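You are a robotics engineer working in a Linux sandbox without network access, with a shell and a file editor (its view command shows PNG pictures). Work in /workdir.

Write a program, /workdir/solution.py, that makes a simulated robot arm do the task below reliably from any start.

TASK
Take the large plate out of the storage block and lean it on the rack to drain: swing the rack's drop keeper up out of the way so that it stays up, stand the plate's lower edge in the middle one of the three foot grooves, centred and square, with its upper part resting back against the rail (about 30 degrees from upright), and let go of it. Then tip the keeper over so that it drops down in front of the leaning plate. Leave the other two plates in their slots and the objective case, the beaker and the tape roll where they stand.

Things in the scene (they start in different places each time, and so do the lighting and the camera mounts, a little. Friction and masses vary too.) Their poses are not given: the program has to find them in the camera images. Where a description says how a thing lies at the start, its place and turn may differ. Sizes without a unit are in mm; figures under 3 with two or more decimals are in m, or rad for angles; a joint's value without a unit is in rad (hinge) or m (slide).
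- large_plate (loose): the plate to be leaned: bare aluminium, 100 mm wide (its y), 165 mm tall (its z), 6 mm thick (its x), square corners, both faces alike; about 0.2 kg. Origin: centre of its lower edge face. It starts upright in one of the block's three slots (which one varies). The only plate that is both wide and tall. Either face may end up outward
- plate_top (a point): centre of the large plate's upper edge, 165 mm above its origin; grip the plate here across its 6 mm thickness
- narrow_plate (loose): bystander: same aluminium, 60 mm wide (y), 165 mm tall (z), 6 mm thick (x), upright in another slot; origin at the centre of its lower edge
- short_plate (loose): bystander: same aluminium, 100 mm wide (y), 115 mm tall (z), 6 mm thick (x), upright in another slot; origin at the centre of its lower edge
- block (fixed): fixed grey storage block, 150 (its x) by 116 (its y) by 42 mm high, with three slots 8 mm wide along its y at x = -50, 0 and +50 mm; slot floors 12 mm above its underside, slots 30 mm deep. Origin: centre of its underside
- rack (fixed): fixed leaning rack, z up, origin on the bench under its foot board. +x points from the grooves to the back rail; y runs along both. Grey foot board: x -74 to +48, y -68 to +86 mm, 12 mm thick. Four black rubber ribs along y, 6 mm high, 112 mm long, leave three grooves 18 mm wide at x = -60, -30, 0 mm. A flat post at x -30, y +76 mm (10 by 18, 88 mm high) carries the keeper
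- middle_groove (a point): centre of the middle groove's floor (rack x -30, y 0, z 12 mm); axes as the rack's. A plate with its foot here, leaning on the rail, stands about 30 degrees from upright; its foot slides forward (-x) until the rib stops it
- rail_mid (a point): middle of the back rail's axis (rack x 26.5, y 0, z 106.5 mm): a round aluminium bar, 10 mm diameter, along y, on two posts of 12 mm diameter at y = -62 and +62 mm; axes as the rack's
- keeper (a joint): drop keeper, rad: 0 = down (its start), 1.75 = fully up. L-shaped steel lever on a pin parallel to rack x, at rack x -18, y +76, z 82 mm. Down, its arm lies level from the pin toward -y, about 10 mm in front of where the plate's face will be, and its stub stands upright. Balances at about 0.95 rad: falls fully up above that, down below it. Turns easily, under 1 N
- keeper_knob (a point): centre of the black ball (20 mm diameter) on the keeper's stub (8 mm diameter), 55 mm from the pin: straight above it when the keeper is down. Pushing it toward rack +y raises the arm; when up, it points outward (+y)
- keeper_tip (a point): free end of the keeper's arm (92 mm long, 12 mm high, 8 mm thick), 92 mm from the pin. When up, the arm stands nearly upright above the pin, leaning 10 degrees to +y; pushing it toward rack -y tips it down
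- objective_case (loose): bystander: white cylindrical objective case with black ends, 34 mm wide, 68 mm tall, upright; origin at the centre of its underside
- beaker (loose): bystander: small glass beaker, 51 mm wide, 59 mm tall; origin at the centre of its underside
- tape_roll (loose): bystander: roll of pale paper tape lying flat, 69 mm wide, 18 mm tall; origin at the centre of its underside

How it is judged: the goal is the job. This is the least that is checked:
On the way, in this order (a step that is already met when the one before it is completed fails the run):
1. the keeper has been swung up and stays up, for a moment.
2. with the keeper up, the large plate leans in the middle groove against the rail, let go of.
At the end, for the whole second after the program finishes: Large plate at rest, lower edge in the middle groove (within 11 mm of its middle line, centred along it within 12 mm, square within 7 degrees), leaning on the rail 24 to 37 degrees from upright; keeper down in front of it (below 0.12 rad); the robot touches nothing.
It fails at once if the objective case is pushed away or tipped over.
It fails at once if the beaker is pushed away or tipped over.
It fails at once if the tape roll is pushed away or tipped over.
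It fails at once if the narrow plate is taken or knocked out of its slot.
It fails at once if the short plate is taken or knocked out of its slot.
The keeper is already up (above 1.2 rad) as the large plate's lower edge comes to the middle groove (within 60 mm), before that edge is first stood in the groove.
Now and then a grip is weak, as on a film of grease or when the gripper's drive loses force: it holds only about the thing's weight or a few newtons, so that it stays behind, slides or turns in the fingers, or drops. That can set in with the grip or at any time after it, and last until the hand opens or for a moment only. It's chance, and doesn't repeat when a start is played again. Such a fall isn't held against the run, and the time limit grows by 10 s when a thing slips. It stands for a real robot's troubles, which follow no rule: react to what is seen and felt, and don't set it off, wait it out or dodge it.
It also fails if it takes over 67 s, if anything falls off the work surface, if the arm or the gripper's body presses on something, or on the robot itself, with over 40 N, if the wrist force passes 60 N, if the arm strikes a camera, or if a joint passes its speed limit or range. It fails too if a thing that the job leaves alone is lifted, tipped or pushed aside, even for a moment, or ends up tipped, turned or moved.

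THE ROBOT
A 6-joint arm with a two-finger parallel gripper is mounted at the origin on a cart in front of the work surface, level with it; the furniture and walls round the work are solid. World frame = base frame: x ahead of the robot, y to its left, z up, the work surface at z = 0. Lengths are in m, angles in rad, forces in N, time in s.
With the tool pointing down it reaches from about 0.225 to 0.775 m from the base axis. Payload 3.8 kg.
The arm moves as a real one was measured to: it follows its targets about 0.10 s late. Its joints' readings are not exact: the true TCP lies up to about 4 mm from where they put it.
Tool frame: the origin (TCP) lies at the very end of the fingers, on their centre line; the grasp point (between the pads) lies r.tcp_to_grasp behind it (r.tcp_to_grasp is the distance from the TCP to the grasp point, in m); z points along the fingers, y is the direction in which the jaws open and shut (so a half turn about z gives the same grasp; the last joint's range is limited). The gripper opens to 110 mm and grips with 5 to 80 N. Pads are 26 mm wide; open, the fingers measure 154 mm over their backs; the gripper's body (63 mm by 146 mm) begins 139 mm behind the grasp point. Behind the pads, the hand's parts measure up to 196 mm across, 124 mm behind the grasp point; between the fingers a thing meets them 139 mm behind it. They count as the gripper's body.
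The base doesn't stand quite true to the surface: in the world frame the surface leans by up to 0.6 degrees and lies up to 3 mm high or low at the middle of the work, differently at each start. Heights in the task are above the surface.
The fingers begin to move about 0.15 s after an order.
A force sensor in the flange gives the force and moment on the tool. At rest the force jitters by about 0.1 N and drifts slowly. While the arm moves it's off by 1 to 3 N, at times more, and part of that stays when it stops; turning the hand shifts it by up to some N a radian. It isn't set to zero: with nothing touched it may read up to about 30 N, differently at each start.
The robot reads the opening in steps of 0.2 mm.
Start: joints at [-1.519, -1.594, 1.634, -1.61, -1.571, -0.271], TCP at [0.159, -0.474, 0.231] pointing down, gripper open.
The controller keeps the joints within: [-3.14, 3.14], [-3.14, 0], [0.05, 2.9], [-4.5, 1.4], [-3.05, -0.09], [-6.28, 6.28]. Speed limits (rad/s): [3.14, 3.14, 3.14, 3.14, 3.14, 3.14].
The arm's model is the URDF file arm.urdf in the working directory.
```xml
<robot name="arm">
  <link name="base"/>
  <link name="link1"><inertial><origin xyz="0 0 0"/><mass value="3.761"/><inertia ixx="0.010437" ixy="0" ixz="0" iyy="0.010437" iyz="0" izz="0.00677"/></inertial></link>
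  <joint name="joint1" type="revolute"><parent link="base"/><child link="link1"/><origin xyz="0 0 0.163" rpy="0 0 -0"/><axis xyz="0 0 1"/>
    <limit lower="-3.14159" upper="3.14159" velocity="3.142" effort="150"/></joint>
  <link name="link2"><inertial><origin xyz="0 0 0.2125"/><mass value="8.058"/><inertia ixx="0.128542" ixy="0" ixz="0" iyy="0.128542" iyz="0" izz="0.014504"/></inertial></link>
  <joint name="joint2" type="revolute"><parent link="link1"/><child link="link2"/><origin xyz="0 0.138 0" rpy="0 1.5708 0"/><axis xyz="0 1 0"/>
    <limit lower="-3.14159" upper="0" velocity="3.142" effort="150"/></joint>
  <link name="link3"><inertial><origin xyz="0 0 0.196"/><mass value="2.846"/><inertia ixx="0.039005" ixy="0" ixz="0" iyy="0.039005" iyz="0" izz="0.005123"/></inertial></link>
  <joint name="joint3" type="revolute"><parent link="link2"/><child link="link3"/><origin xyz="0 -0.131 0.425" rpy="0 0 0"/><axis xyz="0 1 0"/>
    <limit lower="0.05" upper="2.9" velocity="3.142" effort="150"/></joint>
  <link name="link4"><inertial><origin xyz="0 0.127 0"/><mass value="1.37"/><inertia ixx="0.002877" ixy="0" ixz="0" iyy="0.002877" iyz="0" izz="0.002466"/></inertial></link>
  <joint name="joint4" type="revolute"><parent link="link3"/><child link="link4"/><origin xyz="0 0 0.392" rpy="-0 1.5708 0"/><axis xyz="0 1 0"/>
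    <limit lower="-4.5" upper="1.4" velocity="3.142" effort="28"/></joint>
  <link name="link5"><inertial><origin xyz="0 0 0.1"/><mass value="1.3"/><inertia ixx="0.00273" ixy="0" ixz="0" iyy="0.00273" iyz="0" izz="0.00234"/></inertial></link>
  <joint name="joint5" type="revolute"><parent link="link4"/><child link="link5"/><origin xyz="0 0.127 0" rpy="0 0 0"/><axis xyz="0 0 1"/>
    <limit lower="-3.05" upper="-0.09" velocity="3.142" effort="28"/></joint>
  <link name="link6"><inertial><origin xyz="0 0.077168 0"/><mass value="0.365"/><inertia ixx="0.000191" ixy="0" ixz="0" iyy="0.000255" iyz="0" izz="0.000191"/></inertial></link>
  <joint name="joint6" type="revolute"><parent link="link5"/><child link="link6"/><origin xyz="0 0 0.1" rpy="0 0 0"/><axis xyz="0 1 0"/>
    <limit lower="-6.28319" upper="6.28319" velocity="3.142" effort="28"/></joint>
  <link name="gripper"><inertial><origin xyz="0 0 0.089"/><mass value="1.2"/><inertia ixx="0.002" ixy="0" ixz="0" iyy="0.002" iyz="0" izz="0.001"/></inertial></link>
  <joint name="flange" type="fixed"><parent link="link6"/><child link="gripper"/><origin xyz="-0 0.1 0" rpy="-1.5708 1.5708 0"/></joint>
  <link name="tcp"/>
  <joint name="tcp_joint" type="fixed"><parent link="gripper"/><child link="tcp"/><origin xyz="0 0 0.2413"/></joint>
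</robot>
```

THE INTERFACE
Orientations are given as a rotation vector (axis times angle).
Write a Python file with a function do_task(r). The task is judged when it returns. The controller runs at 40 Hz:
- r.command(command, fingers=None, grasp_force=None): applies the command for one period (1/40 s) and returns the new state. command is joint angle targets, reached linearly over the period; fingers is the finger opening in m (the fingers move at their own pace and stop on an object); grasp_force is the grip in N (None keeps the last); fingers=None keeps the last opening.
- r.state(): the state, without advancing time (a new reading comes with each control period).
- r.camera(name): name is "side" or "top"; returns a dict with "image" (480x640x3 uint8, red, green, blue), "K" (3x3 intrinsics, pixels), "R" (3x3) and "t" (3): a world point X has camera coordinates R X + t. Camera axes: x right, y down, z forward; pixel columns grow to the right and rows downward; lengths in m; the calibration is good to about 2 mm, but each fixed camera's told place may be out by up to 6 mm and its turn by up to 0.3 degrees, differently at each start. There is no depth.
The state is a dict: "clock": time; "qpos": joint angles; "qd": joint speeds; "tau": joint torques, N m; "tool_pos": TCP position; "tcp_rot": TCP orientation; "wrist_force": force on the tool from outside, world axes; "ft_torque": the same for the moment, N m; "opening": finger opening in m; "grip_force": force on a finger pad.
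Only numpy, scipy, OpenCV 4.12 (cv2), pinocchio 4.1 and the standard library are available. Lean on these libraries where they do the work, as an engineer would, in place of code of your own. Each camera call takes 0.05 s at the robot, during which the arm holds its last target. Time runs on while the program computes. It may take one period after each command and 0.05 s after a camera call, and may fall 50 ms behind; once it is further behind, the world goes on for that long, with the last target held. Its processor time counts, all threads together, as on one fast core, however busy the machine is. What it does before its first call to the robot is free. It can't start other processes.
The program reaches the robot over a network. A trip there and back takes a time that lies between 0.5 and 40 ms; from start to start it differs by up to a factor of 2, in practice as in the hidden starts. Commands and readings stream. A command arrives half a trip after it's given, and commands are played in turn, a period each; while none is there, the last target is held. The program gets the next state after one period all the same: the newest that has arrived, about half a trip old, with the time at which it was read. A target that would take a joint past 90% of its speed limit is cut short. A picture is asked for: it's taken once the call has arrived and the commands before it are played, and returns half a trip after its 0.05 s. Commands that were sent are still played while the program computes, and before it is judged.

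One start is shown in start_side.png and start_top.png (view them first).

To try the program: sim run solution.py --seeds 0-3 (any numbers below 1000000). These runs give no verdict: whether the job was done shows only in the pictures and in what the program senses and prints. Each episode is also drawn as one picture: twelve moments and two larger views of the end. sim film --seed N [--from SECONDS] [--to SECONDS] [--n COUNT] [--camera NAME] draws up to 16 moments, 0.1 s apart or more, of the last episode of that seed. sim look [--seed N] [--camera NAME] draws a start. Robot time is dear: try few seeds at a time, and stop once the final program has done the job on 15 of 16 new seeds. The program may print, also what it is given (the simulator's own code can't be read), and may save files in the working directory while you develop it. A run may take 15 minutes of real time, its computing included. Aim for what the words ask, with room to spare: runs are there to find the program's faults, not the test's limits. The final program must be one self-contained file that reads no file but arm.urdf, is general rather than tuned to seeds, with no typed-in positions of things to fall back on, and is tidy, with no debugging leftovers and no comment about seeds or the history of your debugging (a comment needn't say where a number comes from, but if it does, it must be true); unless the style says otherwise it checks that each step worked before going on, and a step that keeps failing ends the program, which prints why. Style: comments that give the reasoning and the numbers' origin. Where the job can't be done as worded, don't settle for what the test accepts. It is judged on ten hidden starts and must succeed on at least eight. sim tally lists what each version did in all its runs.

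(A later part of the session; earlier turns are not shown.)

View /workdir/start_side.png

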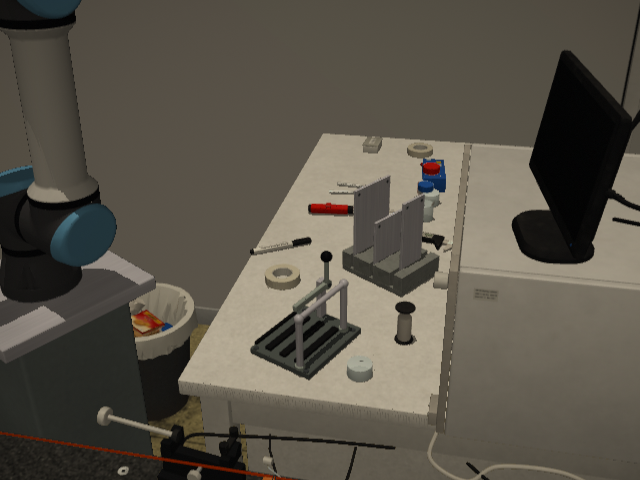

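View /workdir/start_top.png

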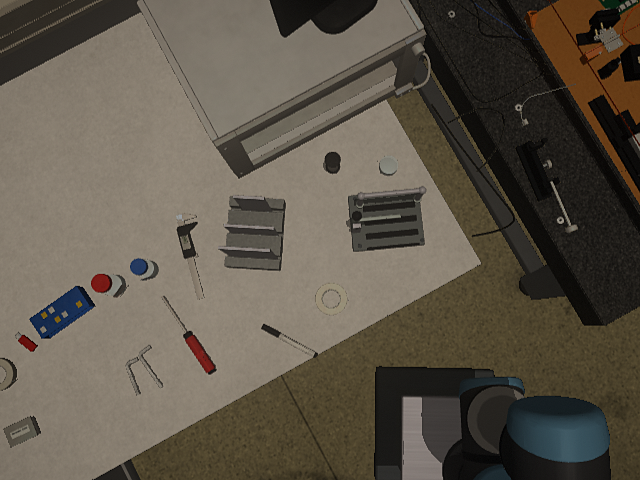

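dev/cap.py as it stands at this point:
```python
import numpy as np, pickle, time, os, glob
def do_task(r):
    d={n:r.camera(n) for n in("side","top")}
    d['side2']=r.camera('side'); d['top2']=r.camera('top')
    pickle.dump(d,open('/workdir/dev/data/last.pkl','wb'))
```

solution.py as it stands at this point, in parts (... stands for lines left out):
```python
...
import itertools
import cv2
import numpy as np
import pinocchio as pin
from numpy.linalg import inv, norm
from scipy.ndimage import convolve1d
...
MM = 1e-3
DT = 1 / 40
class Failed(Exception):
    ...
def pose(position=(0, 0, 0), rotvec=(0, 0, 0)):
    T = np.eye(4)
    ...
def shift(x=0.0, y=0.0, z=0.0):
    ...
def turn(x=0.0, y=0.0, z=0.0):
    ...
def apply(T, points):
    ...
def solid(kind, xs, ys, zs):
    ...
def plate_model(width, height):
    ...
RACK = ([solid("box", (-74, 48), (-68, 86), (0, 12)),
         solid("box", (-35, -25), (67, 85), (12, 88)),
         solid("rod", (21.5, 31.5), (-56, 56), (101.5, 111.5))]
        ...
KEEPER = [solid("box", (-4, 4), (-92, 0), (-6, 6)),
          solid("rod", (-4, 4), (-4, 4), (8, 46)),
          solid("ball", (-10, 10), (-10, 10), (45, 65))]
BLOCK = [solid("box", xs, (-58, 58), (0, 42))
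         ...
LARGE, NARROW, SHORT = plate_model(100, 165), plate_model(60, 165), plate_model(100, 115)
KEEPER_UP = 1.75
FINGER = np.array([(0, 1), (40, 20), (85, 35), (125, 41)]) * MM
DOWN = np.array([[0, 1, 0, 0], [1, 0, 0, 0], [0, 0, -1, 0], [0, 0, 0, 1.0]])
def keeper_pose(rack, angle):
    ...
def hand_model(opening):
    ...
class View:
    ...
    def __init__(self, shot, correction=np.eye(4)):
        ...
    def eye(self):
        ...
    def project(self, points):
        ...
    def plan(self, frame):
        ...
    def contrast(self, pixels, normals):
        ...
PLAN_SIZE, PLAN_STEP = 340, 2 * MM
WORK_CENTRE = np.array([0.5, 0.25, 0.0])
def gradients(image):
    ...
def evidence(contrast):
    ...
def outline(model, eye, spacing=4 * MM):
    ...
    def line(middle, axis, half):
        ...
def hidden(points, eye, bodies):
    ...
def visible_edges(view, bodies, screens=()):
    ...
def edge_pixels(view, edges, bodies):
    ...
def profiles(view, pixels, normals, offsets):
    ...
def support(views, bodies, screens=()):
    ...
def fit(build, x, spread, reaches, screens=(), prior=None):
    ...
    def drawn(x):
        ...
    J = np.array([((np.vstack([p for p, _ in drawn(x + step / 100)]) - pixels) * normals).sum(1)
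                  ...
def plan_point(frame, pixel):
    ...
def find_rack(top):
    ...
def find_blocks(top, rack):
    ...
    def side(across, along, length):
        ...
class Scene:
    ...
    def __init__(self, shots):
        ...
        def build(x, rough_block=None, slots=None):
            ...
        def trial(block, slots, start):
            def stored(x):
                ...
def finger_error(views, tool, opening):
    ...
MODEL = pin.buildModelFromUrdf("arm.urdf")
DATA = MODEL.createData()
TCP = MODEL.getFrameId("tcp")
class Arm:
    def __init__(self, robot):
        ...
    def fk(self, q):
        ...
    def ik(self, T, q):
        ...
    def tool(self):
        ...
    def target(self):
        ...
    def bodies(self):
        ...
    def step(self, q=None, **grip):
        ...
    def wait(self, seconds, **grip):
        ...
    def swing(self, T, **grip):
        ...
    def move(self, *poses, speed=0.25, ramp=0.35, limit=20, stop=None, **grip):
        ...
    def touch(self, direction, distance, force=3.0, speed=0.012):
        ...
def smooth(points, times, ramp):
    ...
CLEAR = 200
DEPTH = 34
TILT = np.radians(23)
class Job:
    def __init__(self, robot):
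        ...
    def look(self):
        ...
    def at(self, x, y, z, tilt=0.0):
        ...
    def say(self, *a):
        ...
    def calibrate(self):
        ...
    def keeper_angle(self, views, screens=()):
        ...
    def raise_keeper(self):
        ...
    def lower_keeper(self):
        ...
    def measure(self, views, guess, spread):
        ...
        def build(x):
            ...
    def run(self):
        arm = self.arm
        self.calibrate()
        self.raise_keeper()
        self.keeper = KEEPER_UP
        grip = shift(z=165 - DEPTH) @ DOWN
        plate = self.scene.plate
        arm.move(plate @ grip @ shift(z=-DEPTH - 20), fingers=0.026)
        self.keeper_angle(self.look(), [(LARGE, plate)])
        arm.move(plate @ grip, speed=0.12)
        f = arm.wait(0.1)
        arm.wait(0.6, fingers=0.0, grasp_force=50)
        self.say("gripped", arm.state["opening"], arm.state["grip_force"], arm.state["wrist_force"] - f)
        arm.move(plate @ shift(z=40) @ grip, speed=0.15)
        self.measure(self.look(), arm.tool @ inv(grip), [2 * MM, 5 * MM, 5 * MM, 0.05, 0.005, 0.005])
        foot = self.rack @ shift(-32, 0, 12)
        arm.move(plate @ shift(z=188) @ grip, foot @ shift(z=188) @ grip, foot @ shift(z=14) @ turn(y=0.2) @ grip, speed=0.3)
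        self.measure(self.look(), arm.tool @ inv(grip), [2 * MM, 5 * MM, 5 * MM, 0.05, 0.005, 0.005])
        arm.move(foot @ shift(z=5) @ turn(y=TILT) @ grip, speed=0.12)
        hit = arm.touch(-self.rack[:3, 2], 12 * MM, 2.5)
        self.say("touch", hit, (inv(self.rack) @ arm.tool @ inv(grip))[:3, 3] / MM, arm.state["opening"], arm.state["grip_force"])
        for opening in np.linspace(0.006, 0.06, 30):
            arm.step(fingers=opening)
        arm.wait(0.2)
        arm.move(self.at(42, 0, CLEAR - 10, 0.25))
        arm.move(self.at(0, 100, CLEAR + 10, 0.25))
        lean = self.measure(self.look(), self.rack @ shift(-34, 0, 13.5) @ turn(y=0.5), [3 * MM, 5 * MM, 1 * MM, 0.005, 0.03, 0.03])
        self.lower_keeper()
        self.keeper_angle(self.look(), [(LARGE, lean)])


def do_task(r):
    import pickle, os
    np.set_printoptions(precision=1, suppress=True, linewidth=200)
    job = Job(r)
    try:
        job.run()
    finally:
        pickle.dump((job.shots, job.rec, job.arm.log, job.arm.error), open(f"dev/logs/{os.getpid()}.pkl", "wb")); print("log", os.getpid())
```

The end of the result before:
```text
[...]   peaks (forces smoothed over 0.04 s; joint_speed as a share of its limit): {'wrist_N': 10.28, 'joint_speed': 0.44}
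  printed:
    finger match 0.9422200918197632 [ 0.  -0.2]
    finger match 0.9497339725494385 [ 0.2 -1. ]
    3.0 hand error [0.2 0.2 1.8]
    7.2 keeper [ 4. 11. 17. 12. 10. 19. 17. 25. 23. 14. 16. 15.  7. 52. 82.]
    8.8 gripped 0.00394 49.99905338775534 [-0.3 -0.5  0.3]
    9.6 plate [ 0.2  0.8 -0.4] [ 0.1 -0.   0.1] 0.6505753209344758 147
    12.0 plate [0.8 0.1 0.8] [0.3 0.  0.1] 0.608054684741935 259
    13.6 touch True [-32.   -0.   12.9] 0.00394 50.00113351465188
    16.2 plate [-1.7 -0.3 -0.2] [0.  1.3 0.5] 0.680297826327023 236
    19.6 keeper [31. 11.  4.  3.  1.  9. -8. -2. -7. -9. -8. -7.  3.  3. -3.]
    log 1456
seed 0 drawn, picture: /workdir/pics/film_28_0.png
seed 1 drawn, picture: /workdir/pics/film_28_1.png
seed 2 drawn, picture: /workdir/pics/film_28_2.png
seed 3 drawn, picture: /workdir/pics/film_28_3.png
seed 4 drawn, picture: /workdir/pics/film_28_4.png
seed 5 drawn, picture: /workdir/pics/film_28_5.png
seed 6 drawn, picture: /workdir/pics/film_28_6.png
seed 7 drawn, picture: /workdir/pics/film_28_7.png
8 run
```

```bash
cd /workdir; python3 - <<'E'
s=open('solution.py').read()
a=s.index("        foot = self.rack @ shift(-32, 0, 12)"); b=s.index("def do_task")
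s=s[:a]+'''        foot = self.rack @ shift(-32, 0, 12)
        import os
        t0=arm.state['clock']; td=np.random.default_rng(int.from_bytes(os.urandom(4),'big')).uniform(0.35,1.9)
        def stop():
            if arm.state['clock']-t0>td and not hasattr(self,'d'):
                self.d=1; arm.step(fingers=0.007); self.say('drop',round(td,2),(inv(self.rack)@arm.tool@inv(grip))[:3,3]/MM)
            return False
        arm.move(plate @ shift(z=188) @ grip, foot @ shift(z=188) @ turn(y=0.2)@ grip, foot @ shift(z=100) @ turn(y=0.3) @ grip, speed=0.3,stop=stop)
        arm.move(pose(self.rack[:3,3]+[-.05,-.17,.27])@DOWN,speed=.4); arm.wait(.4); self.look()

'''+s[b:]
open('dev/drop.py','w').write(s)
E
rm dev/logs/*; sim run dev/drop.py --seeds 20-31 | grep -E "^seed.*ran|fail|drop|log|grip|plate"
cat > dev/t5.py <<'E'
import sys,pickle,glob; sys.path.insert(0,'.')
from solution import *
a=[]
for f in sorted(glob.glob('dev/logs/*.pkl')):
    s=pickle.load(open(f,'rb'))[1][-1][0]
    im=np.hstack([s[0]['image'][110:360,190:480],s[1]['image'][150:400,190:480]])[:,:,::-1].copy(); cv2.putText(im,f[9:-4],(3,15),0,.5,(0,0,255)); a.append(im)
while len(a)%3: a.append(a[0]*0)
cv2.imwrite('dev/z.png',cv2.resize(np.vstack([np.hstack(a[i:i+3]) for i in range(0,len(a),3)]),None,fx=1.15,fy=1.15,interpolation=cv2.INTER_CUBIC))
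E
python3 dev/t5.py
```

View /workdir/dev/z.png

```text
seed 20: ran (15.17 s, 0.98 s of it while the program computed)
    9.3 gripped 0.00394 49.99929184998109 [-0.1 -0.1  0.4]
    10.1 plate [0.1 0.4 0.5] [-0.3 -0.1 -0. ] 0.78318791645283 153
    11.2 drop 1.09 [ 91.5 166.4 199.3]
    log 1541
seed 21: ran (14.64 s, 0.93 s of it while the program computed)
    9.1 gripped 0.00394 49.96581881469183 [ 2.1 -1.7 -0.6]
    9.9 plate [-0.2 -0.1 -0.2] [-0.  0.  0.] 0.7515616726466248 177
    11.6 drop 1.66 [-32.   -0.1 131.5]
    log 1543
seed 22: ran (14.52 s, 0.71 s of it while the program computed)
    8.9 gripped 0.00394 49.98525158441399 [-1.9 -1.   1.1]
    9.7 plate [ 1.   2.2 -1. ] [-0.3  0.   0.1] 0.6683227605290856 160
    10.9 drop 1.16 [ 30.4  96.6 199.1]
    log 1542
seed 23: ran (14.69 s, 0.81 s of it while the program computed)
    8.9 gripped 0.00394 49.98629931164032 [-1.8  0.2  1.4]
    9.7 plate [ 0.6  0.3 -3.9] [-0.5 -0.   0. ] 0.5572108188677085 172
    11.1 drop 1.37 [-38.5  97.3 199.3]
    log 1544
seed 24: ran (14.48 s, 0.8 s of it while the program computed)
    8.8 gripped 0.00394 49.99957196407195 [-0.1  0.1  0.2]
    9.6 plate [-0.1 -0.   0.5] [ 0.2  0.  -0. ] 0.6997469186251554 139
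    10.8 drop 1.08 [ 24.9 138.3 199.2]
    log 1581
seed 25: ran (14.57 s, 0.93 s of it while the program computed)
    9.0 gripped 0.00394 49.99818765497366 [-0.5 -0.4  0.6]
    9.8 plate [ 0.1  0.3 -0. ] [ 0.2 -0.  -0. ] 0.6928569296065081 114
    10.8 drop 0.98 [-58.3 133.1 199. ]
    log 1585
seed 26: ran (14.78 s, 0.82 s of it while the program computed)
    9.1 gripped 0.00394 49.996355356179265 [-0.7 -0.   0. ]
    10.0 plate [-0.1  0.6  0.1] [-0.1  0.   0. ] 0.6280544325661832 178
    11.6 drop 1.56 [-26.8   4.4 183.5]
    log 1588
seed 27: ran (14.75 s, 0.89 s of it while the program computed)
    9.0 gripped 0.00394 49.99892916778663 [-0.3 -0.4  0. ]
    9.8 plate [-0.2  1.   0.4] [0.5 0.  0. ] 0.762170651570022 178
    11.6 drop 1.72 [-30.1   3.3 176.2]
    log 1609
seed 28: ran (15.55 s, 0.97 s of it while the program computed)
    9.7 gripped 0.005516 8.33466500043869 [-0.1  0.   0.2]
    10.5 plate [ 0.6 -0.3  0.5] [-0.8  0.  -0.1] 0.678272058824524 155
    11.5 drop 0.93 [-161.6  165.2  198.6]
    log 1617
seed 29: ran (14.14 s, 0.76 s of it while the program computed)
    8.6 gripped 0.00394 49.99632819892213 [-0.6  0.   0.9]
    9.4 plate [ 0.1  0.6 -0.4] [-0.2  0.   0. ] 0.6618271350160224 134
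    10.8 drop 1.41 [-32.3  17.9 194.9]
    log 1625
seed 30: ran (14.85 s, 0.94 s of it while the program computed)
    9.1 gripped 0.00394 49.99974188336637 [-0.1 -0.3  0.1]
    9.9 plate [0.1 1.6 0.4] [ 0.3 -0.  -0. ] 0.6716206448562186 137
    10.8 drop 0.92 [ 37.2 220.3 197.4]
    log 1628
seed 31: ran (14.73 s, 0.92 s of it while the program computed)
    9.1 gripped 0.00394 49.99870976655984 [-0.5 -0.1  0.1]
    9.9 plate [ 0.2  1.1 -0.3] [-0.1  0.   0.1] 0.7431954343267217 144
    11.0 drop 1.05 [-83.4 125.8 199.2]
    log 1641
```

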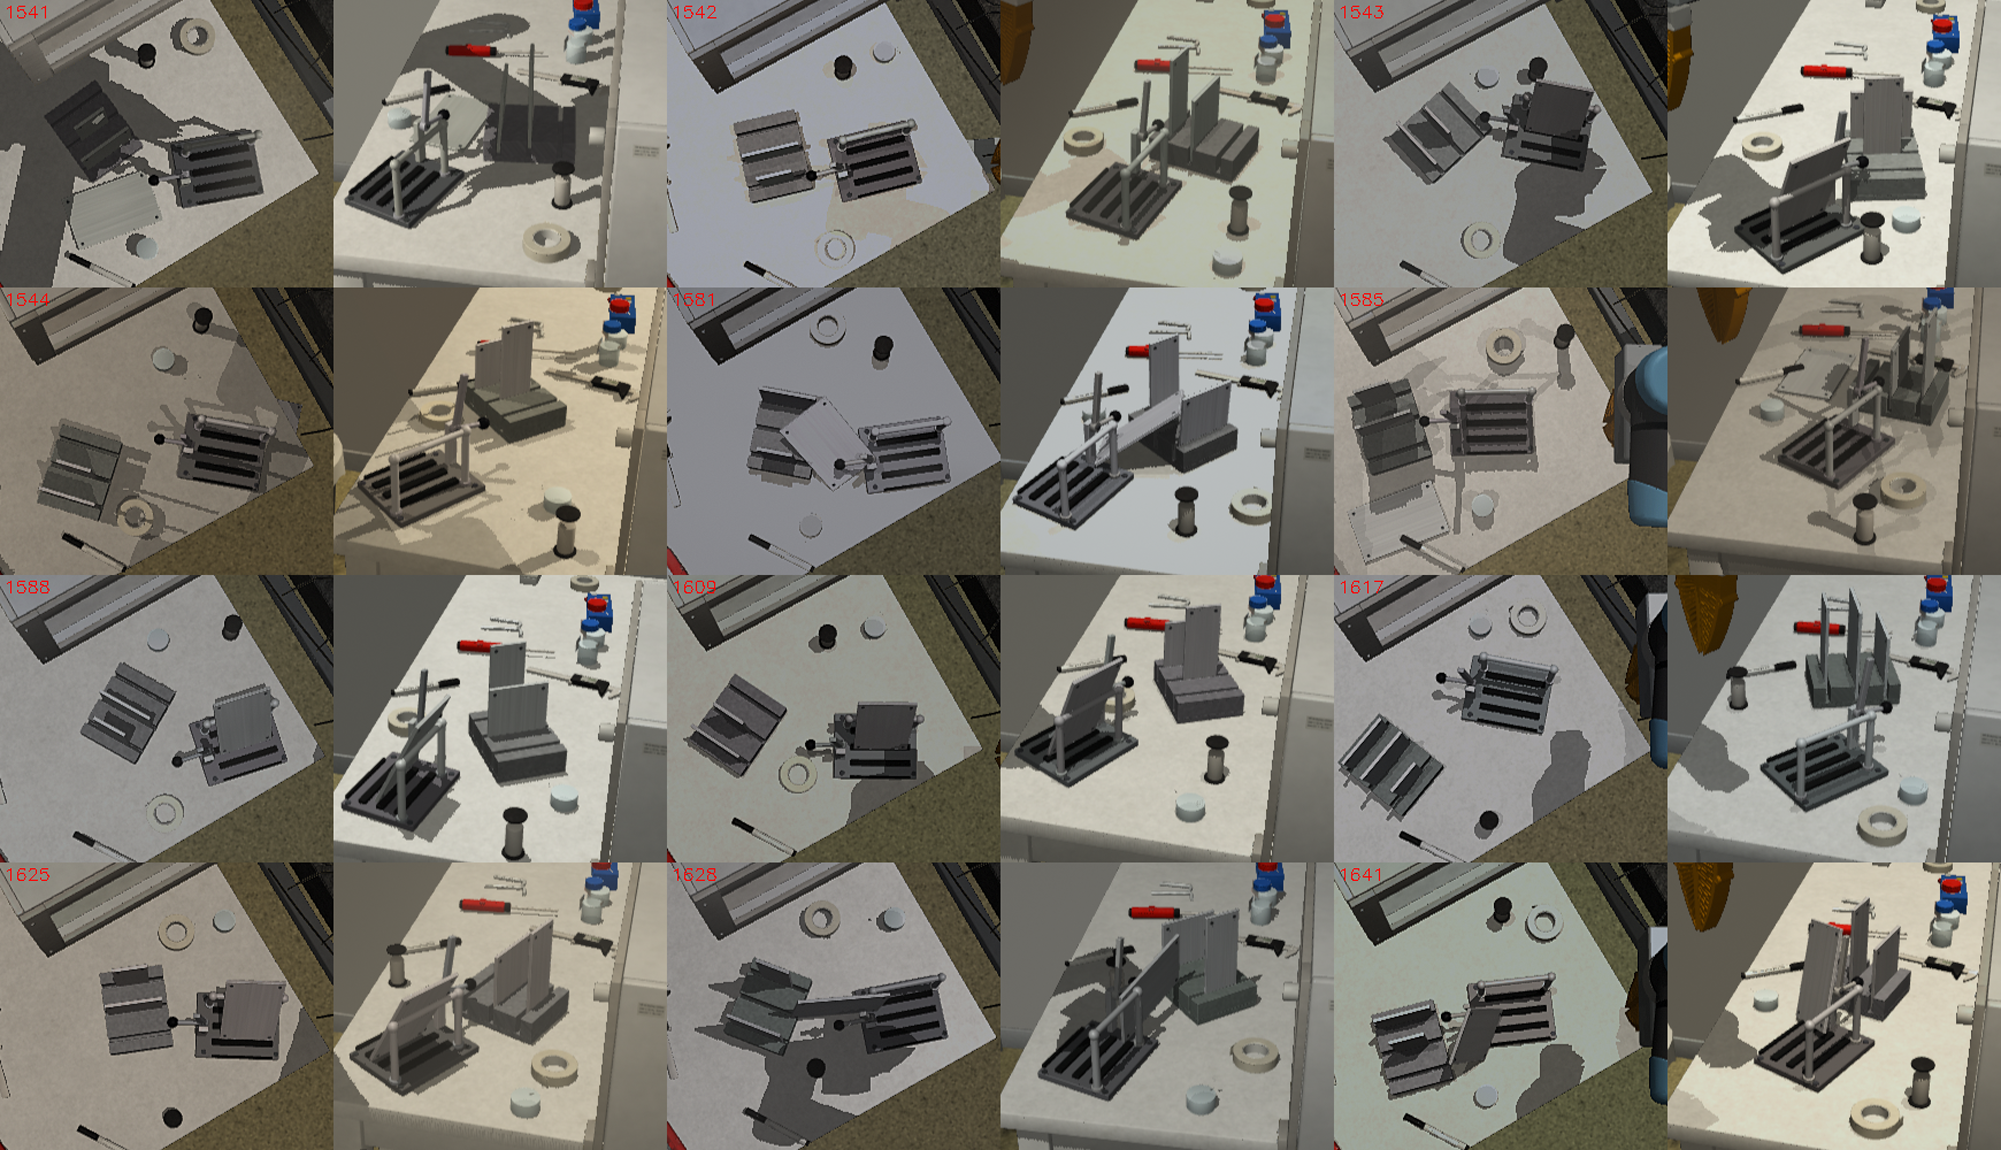

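```bash
cd /workdir; mkdir -p dev/drops dev/starts; cp dev/logs/* dev/drops/; cat > dev/t6.py <<'E'
import pickle,numpy as np
np.set_printoptions(precision=1,suppress=True,linewidth=220)
for n,t0 in ((1617,9.0),(1544,8.2)):
    log=pickle.load(open(f'dev/drops/{n}.pkl','rb'))[2]
    L=[s for s in log if t0<s['clock']<t0+2.7][::3]
    print(np.array([[s['clock'],s['opening']*1e3,s['grip_force'],s['wrist_force'][2],s['tool_pos'][2]*1e3] for s in L]).T)
E
python3 dev/t6.py
cat > dev/cap.py <<'E'
import pickle, os
def do_task(r):
    pickle.dump([r.camera(n) for n in("top","side")],open(f'/workdir/dev/starts/{os.getpid()}.pkl','wb')); print(os.getpid())
E
sim run dev/cap.py --seeds 100-179 > dev/starts.txt; cat > dev/t7.py <<'E'
import sys,pickle,glob,re; sys.path.insert(0,'.')
from solution import *
np.set_printoptions(precision=1,suppress=True,linewidth=220)
def f(T): return np.r_[T[:2,3]*1e3,np.degrees(np.arctan2(T[1,0],T[0,0]))]
def gap(parts,T,bodies):
    P=apply(T,np.vstack([c+h*(np.mgrid[-1:1:7j,-1:1:7j,-1:1:7j].reshape(3,-1).T) for _,c,h in parts]))
    return min(norm(np.maximum(np.abs(apply(inv(B),P)-c)-h,0),axis=1).min() for m,B in bodies for _,c,h in m)*1e3
for seed,n in re.findall(r'seed (\d+): ran.*\n.*\n.*\n\s+(\d+)',open('dev/starts.txt').read()):
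    sh=pickle.load(open(f'dev/starts/{n}.pkl','rb'))
    try: S=Scene(sh)
    except Failed as e: print(seed,e); continue
    V=[View(s,c) for s,c in zip(sh,S.corrections)]
    K=(KEEPER,keeper_pose(S.rack,0)); L=(LARGE,S.plate)
    sup=[support(V,[b],[*S.fixed,K,L]).mean()*100 for b in (*S.fixed,L)]
    g=[gap(hand_model(.004),S.rack@shift(-18,98,104)@DOWN,[*S.fixed[1:],L]),gap(hand_model(.004),S.rack@shift(-18,117,155)@DOWN,S.fixed[1:]),gap(KEEPER,keeper_pose(S.rack,1.6),[*S.fixed[1:],L])]
    print(seed,n,f(S.rack),f(S.block),np.round(sup),'gap',np.array(g),'box',round(787-S.rack[:2,3]@[865,502]),round(787-S.plate[:2,3]@[865,502]))
E
python3 dev/t7.py
```

```text
[[  9.    9.1   9.2   9.2   9.3   9.4   9.5   9.6   9.6   9.7   9.8   9.8   9.9  10.   10.1  10.2  10.2  10.3  10.4  10.4  10.5  10.7  10.8  10.8  10.9  11.   11.1  11.2  11.2  11.3  11.4  11.4  11.5  11.6  11.7]
 [ 26.   26.   26.   26.   10.2   3.9   3.9   4.3   5.5   5.5   5.5   5.5   5.5   5.5   5.1   4.3   1.6   0.4   0.4   0.4   0.4   0.4   0.4   0.4   0.4   0.4   0.4   0.4   0.4   0.4   0.4   0.4   0.4   0.4   4.5]
 [  0.    0.    0.    0.    0.   50.   50.   27.8   8.8   8.3   8.3   8.3   8.3   8.3   8.3   8.3   0.    0.    0.    0.    0.    0.    0.    0.    0.    0.    0.    0.    0.    0.    0.    0.    0.    0.    0. ]
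 [  9.9  10.2  10.    9.9   9.9  10.5  10.3  10.1  10.2  10.    9.5   9.    7.6   8.4   8.9  10.1   9.3  10.2   9.6   9.4   9.6   9.5   8.6   7.9   7.3   9.3  10.1  10.6  10.3  10.9  12.1  12.7  12.6  10.6  10.4]
 [144.8 144.6 144.6 144.6 144.6 144.6 144.6 144.6 144.6 144.6 144.6 144.9 147.  152.5 161.3 171.  178.8 183.  184.3 184.6 184.6 184.6 185.4 189.6 200.6 218.4 239.9 262.3 284.7 305.3 320.8 329.1 331.6 332.  331.9]]
[[  8.2   8.3   8.4   8.4   8.5   8.6   8.7   8.7   8.8   8.9   9.    9.    9.1   9.2   9.3   9.3   9.4   9.5   9.6   9.6   9.7   9.9  10.   10.   10.1  10.2  10.3  10.3  10.4  10.5  10.6  10.6  10.7  10.8  10.9]
 [ 26.   26.   26.   26.   10.2   3.9   3.9   3.9   3.9   3.9   3.9   3.9   3.9   3.9   3.9   3.9   3.9   3.9   3.9   3.9   3.9   3.9   3.9   3.9   3.9   3.9   3.9   3.9   3.9   3.9   3.9   3.9   3.9   3.9   3.9]
 [  0.    0.    0.    0.    0.8  50.   50.   50.   50.   50.   50.   40.   39.2  39.2  39.2  39.2  39.2  39.2  39.2  39.2  39.2  39.2  39.2  39.2  39.2  39.2  39.2  39.2  39.2  39.2  39.2  39.2  39.2  39.2  39.2]
 [ -1.2  -0.4  -0.2  -0.5   0.    0.9   0.9   0.6   0.7   0.6   0.4  -3.1  -4.6  -5.1  -3.9  -3.1  -2.3  -2.9  -2.9  -3.2  -3.   -3.4  -4.5  -6.   -5.9  -4.7  -3.3  -4.9  -3.5  -1.7  -0.8  -2.8  -2.2  -4.5  -3.4]
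 [146.  145.5 145.5 145.5 145.5 145.4 145.5 145.5 145.4 145.4 145.5 145.7 147.8 153.2 162.  171.7 179.5 183.7 185.  185.2 185.2 185.3 186.  190.3 201.3 219.1 240.5 262.9 285.3 305.9 321.3 329.5 332.1 332.5 332.4]]
100 1775 [477.4 147.1 -11.6] [473.3 364.4   1.1] [81. 70. 64. 71. 65.] gap [53.4 45.4 25.2] box 300 151
101 1777 [530.1 206.7  12. ] [441.5 403.5  11. ] [85. 77. 69. 65. 66.] gap [47.6 42.3 20. ] box 225 156
102 1779 [494.  156.2  -0.5] [526.6 375.    6.5] [76. 63. 66. 65. 65.] gap [62.7 51.3 30.8] box 281 98
103 1782 [470.5 160.5  23.7] [560.4 356.3  18.2] [84. 74. 71. 66. 68.] gap [ 79.5 105.8  95.4] box 299 75
104 1810 [451.6 198.3  -7.8] [441.8 409.5   1.4] [83. 71. 60. 63. 67.] gap [44.6 49.6 30. ] box 297 242
105 1813 [544.2 254.1   8.1] [429.6 438.5  -9. ] [85. 75. 65. 76. 78.] gap [25.8 35.7 20.8] box 189 234
106 1816 [492.6 172.6   6.6] [400.4 431.3  15.4] [82. 64. 74. 71. 69.] gap [105.8  99.8  77.8] box 274 224
107 1819 [588.3 259.6  18.3] [458.2 452.   19.9] [85. 77. 66. 68. 70.] gap [63.8 58.5 38.2] box 148 212
108 1842 [536.3 161.3   1.8] [469.4 491.7   5.2] [82. 72. 63. 70. 71.] gap [169.6 168.2 137.9] box 242 135
109 1845 [535.  168.3   0.8] [536.9 354.6 -13.4] [84. 76. 60. 68. 61.] gap [17.8 26.4 16.6] box 240 109
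110 1848 [468.9 156.4   8.3] [457.5 451.9  -3.3] [80. 63. 62. 68. 66.] gap [131.6 121.9 104. ] box 303 122
111 1856 [403.5 253.3  14.8] [576.8 340.9  26.2] [79. 68. 69. 70. 70.] gap [108.7 117.1 122.5] box 311 117
112 1874 [515.4 200.4 -12.6] [405.6 485.5  -2.3] [83. 70. 60. 72. 66.] gap [114.1 139.3  94.6] box 241 150
113 1877 [486.4 160.   13. ] [496.7 405.7   0.8] [83. 76. 65. 67. 64.] gap [81.  90.5 59. ] box 286 154
114 1885 [451.  260.4  16.9] [466.3 478.1   3. ] [83. 75. 68. 68. 77.] gap [54.3 64.6 33.8] box 266 189
115 1888 [487.7 138.3  21.9] [504.4 340.2  -9.9] [83. 76. 62. 62. 78.] gap [49.7 73.5 37.8] box 296 218
116 1901 [429.3 227.5  27.5] [415.8 481.7  17.5] [84. 74. 70. 70. 71.] gap [101.9  87.8  62.1] box 301 137
117 1914 [519.1 195.1   1.9] [484.3 433.9   2.1] [78. 63. 67. 64. 70.] gap [78.  79.9 49.8] box 240 107
118 1917 [481.6 223.8  -4.2] [484.8 450.6  35. ] [84. 76. 71. 70. 68.] gap [60.3 41.3 28.1] box 258 92
119 1920 [530.2 174.3  -7.2] [527.8 384.6 -22. ] [84. 75. 68. 74. 78.] gap [33.4 33.5 12.3] box 241 166
120 1933 [492.8 130.8  15. ] [430.1 349.  -22. ] [84. 76. 63. 67. 74.] gap [58.7 41.7 31.2] box 295 270
121 1946 [492.2 276.6  11.7] [437.8 443.5  13.7] [79. 67. 66. 74. 71.] gap [14.3 27.4  0. ] box 222 185
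122 1949 [483.5 165.1  -4.6] [452.5 389.    0.3] [81. 73. 60. 68. 70.] gap [64.5 54.  35.7] box 286 243
123 1952 [553.2 176.9  -5.6] [454.3 433.9 -18.7] [80. 63. 65. 68. 72.] gap [ 75.7 109.1  55.5] box 220 144
124 1970 [541.9 171.5  18.6] [538.1 374.7 -17.5] [84. 75. 69. 74. 76.] gap [51.2 47.1 38.1] box 232 168
125 1973 [514.8 166.   -5.7] [492.3 391.1 -10.3] [83. 74. 62. 69. 75.] gap [60.8 52.7 34.4] box 258 205
126 1981 [472.2 112.   28.8] [468.1 302.6  22.2] [83. 71. 62. 62. 69.] gap [32.1 26.7 32.4] box 322 230
127 1984 [497.4 125.7  25.7] [496.7 362.9  24.6] [83. 71. 65. 73. 70.] gap [59.3 68.9 47.4] box 294 175
128 2002 [550.1 196.2   4.1] [421.  456.5  -0. ] [82. 70. 65. 76. 71.] gap [100.4 120.2  71.6] box 213 152
129 2005 [470.7 115.4  25.3] [505.7 321.6 -28.7] [82. 75. 58. 63. 67.] gap [75.6 76.  69.6] box 322 163
130 2008 [488.7 152.4   4. ] [510.  361.9   8.4] [83. 76. 71. 73. 71.] gap [37.6 33.6  7.5] box 288 118
131 2016 [469.5 202.8  -7.2] [461.1 457.9  -5.9] [84. 71. 68. 73. 70.] gap [89.9 90.2 60.5] box 279 119
132 2034 [474.8 140.5  24.6] [515.9 350.4  23.3] [80. 68. 70. 74. 70.] gap [55.8 52.  63.5] box 306 115
133 2037 [535.2 167.3  11.3] [460.3 330.2  15.4] [81. 68. 65. 73. 73.] gap [15.7 14.7  9.3] box 240 175
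134 2045 [499.1 179.4  20.2] [468.5 466.7  16. ] [83. 71. 71. 70. 68.] gap [127.1 125.3  91.3] box 265 99
135 2048 [541.7 163.5  29.2] [533.1 353.7  -0.5] [80. 70. 58. 68. 58.] gap [42.4 42.4 26.2] box 236 105
136 2066 [488.6 204.    2.7] [479.8 506.5   2.5] [83. 72. 59. 66. 71.] gap [141.2 125.6 107.7] box 262 161
137 2069 [527.6 204.8  13.5] [420.1 436.9  13.8] [80. 76. 66. 72. 72.] gap [90.9 78.9 59.2] box 228 252
138 2077 [436.  203.3  27.2] [489.5 396.7  -1.7] [83. 73. 61. 66. 72.] gap [44.  94.4 57.8] box 308 206
139 2080 [535.8 184.8 -10.1] [524.4 396.1 -24.1] [84. 69. 75. 69. 65.] gap [35.8 48.1  5.6] box 231 103
140 2098 [531.3 173.7  -3.8] [487.6 413.8   2.7] [79. 67. 60. 65. 62.] gap [78.7 68.8 49.6] box 240 114
141 2101 [586.5 197.2  -5.9] [418.  370.4 -24.1] [79. 65. 66. 65. 64.] gap [ 80.1 101.9  83.9] box 181 268
142 2104 [522.9 145.4  28.1] [538.8 377.8 -38.4] [84. 74. 57. 68. 77.] gap [84.9 88.9 89.8] box 262 151
143 2107 [454.9 225.1  14.8] [473.  475.5  -6.1] [81. 66. 66. 63. 64.] gap [91.6 96.3 70.2] box 280 99
144 2130 [564.1 195.3  -9.5] [493.  392.9   3.8] [81. 71. 63. 59. 60.] gap [32.6 64.6 11.7] box 201 119
145 2133 [499.  150.   -4.4] [494.1 343.8  11.8] [81. 77. 65. 67. 67.] gap [33.5 28.   3.4] box 280 187
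146 2136 [466.  177.5   1. ] [474.7 375.9  -1.4] [79. 64. 60. 65. 63.] gap [40.1 37.4 17.9] box 295 144
147 2144 [529.3 156.3  10.3] [518.4 367.1  14.5] [81. 73. 65. 72. 74.] gap [42.4 51.2 12.2] box 251 203
148 2162 [536.1 151.7  15.6] [533.4 384.2 -40.4] [82. 72. 64. 70. 76.] gap [63.6 54.4 53.4] box 247 150
149 2165 [487.  148.9  18.5] [529.5 374.3  20.4] [80. 72. 70. 70. 70.] gap [ 50.3 113.   54.5] box 291 190
150 2168 [447.6 176.4   0.8] [492.2 441.9 -14.3] [84. 72. 70. 67. 64.] gap [108.2 100.2  81.6] box 311 103
151 2176 [471.4 268.4  16.2] [474.2 451.9  14.6] [74. 61. 63. 60. 73.] gap [17.8 36.5  7.7] box 245 198
152 2194 [420.2 281.9   9.7] [436.3 489.1  -8.3] [83. 72. 75. 67. 68.] gap [49.3 54.1 33.4] box 282 124
153 2197 [509.  234.1  23.4] [448.1 429.1  -6.2] [82. 73. 69. 69. 72.] gap [33.8 51.4 21.4] box 229 182
154 2200 [489.6 151.   -4.9] [490.5 398.9  -3.1] [78. 65. 77. 74. 69.] gap [86.4 73.  55.7] box 288 121
155 2213 [517.1 167.8  14.4] [487.5 404.5   0.8] [80. 75. 62. 68. 70.] gap [75.5 74.4 52. ] box 255 163
156 2226 [461.2 184.4 -10.2] [531.6 378.9 -16.6] [79. 69. 63. 62. 71.] gap [47.1 50.6 16.9] box 295 172
157 2229 [484.3 198.2  -5.1] [485.4 408.5   1.2] [82. 72. 62. 71. 65.] gap [48.6 48.3 29.6] box 269 117
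158 2237 [555.1 169.4  12.2] [528.9 369.1  22.8] [81. 74. 68. 73. 72.] gap [33.  44.4  3. ] box 222 193
159 2245 [437.4 203.   -1.1] [446.4 450.6  19.6] [81. 75. 65. 69. 70.] gap [72.  59.9 41.6] box 307 175
160 2253 [448.6 175.2  14.3] [438.2 406.7  -1.5] [82. 72. 67. 68. 67.] gap [68.2 68.  48.9] box 311 204
161 2255 [466.5 277.5  -2.2] [479.5 467.7 -10.2] [79. 69. 63. 70. 69.] gap [29.9 36.9  3.7] box 244 137
162 2274 [467.2 170.7  21.7] [462.5 388.6  -7.8] [78. 64. 59. 59. 61.] gap [58.5 73.5 47.9] box 297 190
163 2277 [485.2 197.8  21.1] [489.8 467.9 -11.1] [81. 62. 56. 64. 64.] gap [116.9 112.4  97.3] box 268 165
164 2280 [465.9 172.1  -6.4] [490.8 401.1 -19.2] [82. 65. 75. 67. 70.] gap [62.6 60.5 41.9] box 298 127
165 2288 [432.6 166.9  27.1] [430.  389.1  16.5] [81. 69. 61. 72. 62.] gap [56.8 61.2 39. ] box 329 172
166 2306 [426.5 281.   -3.5] [487.  457.  -13.1] [79. 65. 74. 72. 72.] gap [32.3 28.6 18.2] box 277 100
167 2309 [533.4 161.2  -6.8] [560.7 376.6  22.1] [83. 71. 69. 68. 68.] gap [35.8 57.9  5.7] box 245 163
168 2317 [433.3 221.8  21.5] [419.  453.3  22.4] [80. 67. 76. 73. 72.] gap [60.6 55.1 35.4] box 301 147
169 2320 [560.  229.6  17.1] [441.1 392.5   6.8] [82. 74. 63. 67. 72.] gap [38.5 24.8 13.5] box 187 255
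170 2338 [502.  217.2  28.2] [472.9 464.7 -17.3] [81. 69. 58. 66. 73.] gap [80.9 91.8 81.7] box 244 179
171 2341 [498.7 151.6  -1.6] [574.9 323.8 -31.6] [80. 70. 66. 75. 70.] gap [43.3 39.8 18.1] box 279 151
172 2354 [444.3 275.1  -0.5] [454.4 489.7  27.7] [84. 75. 65. 66. 69.] gap [54.3 35.3 24. ] box 265 98
173 2357 [465.3 155.2   7.9] [465.5 391.    5.9] [81. 75. 62. 60. 63.] gap [74.5 68.2 45.8] box 307 143
174 2370 [490.7 300.    4.4] [467.1 489.4   2. ] [80. 73. 61. 69. 63.] gap [29.6 37.5  0. ] box 212 137
175 2373 [477.7 144.9 -11.6] [414.9 487.7  -5. ] [83. 68. 70. 73. 72.] gap [169.7 177.5 138. ] box 301 142
176 2376 [475.9 150.1  24. ] [452.8 370.   -8. ] [85. 73. 61. 68. 64.] gap [63.3 63.5 50.1] box 300 170
177 2389 [509.4 139.5   9.8] [531.8 342.5  15.9] [81. 68. 64. 67. 68.] gap [30.9 72.5 17.1] box 276 203
178 2402 [496.2 157.4  19.4] [424.7 423.3  14. ] [83. 74. 69. 68. 69.] gap [116.3 103.3  82.8] box 279 159
179 2405 [489.9 149.9  -8. ] [415.9 415.   35.7] [81. 68. 65. 71. 69.] gap [105.5  95.5  84.3] box 288 170
```

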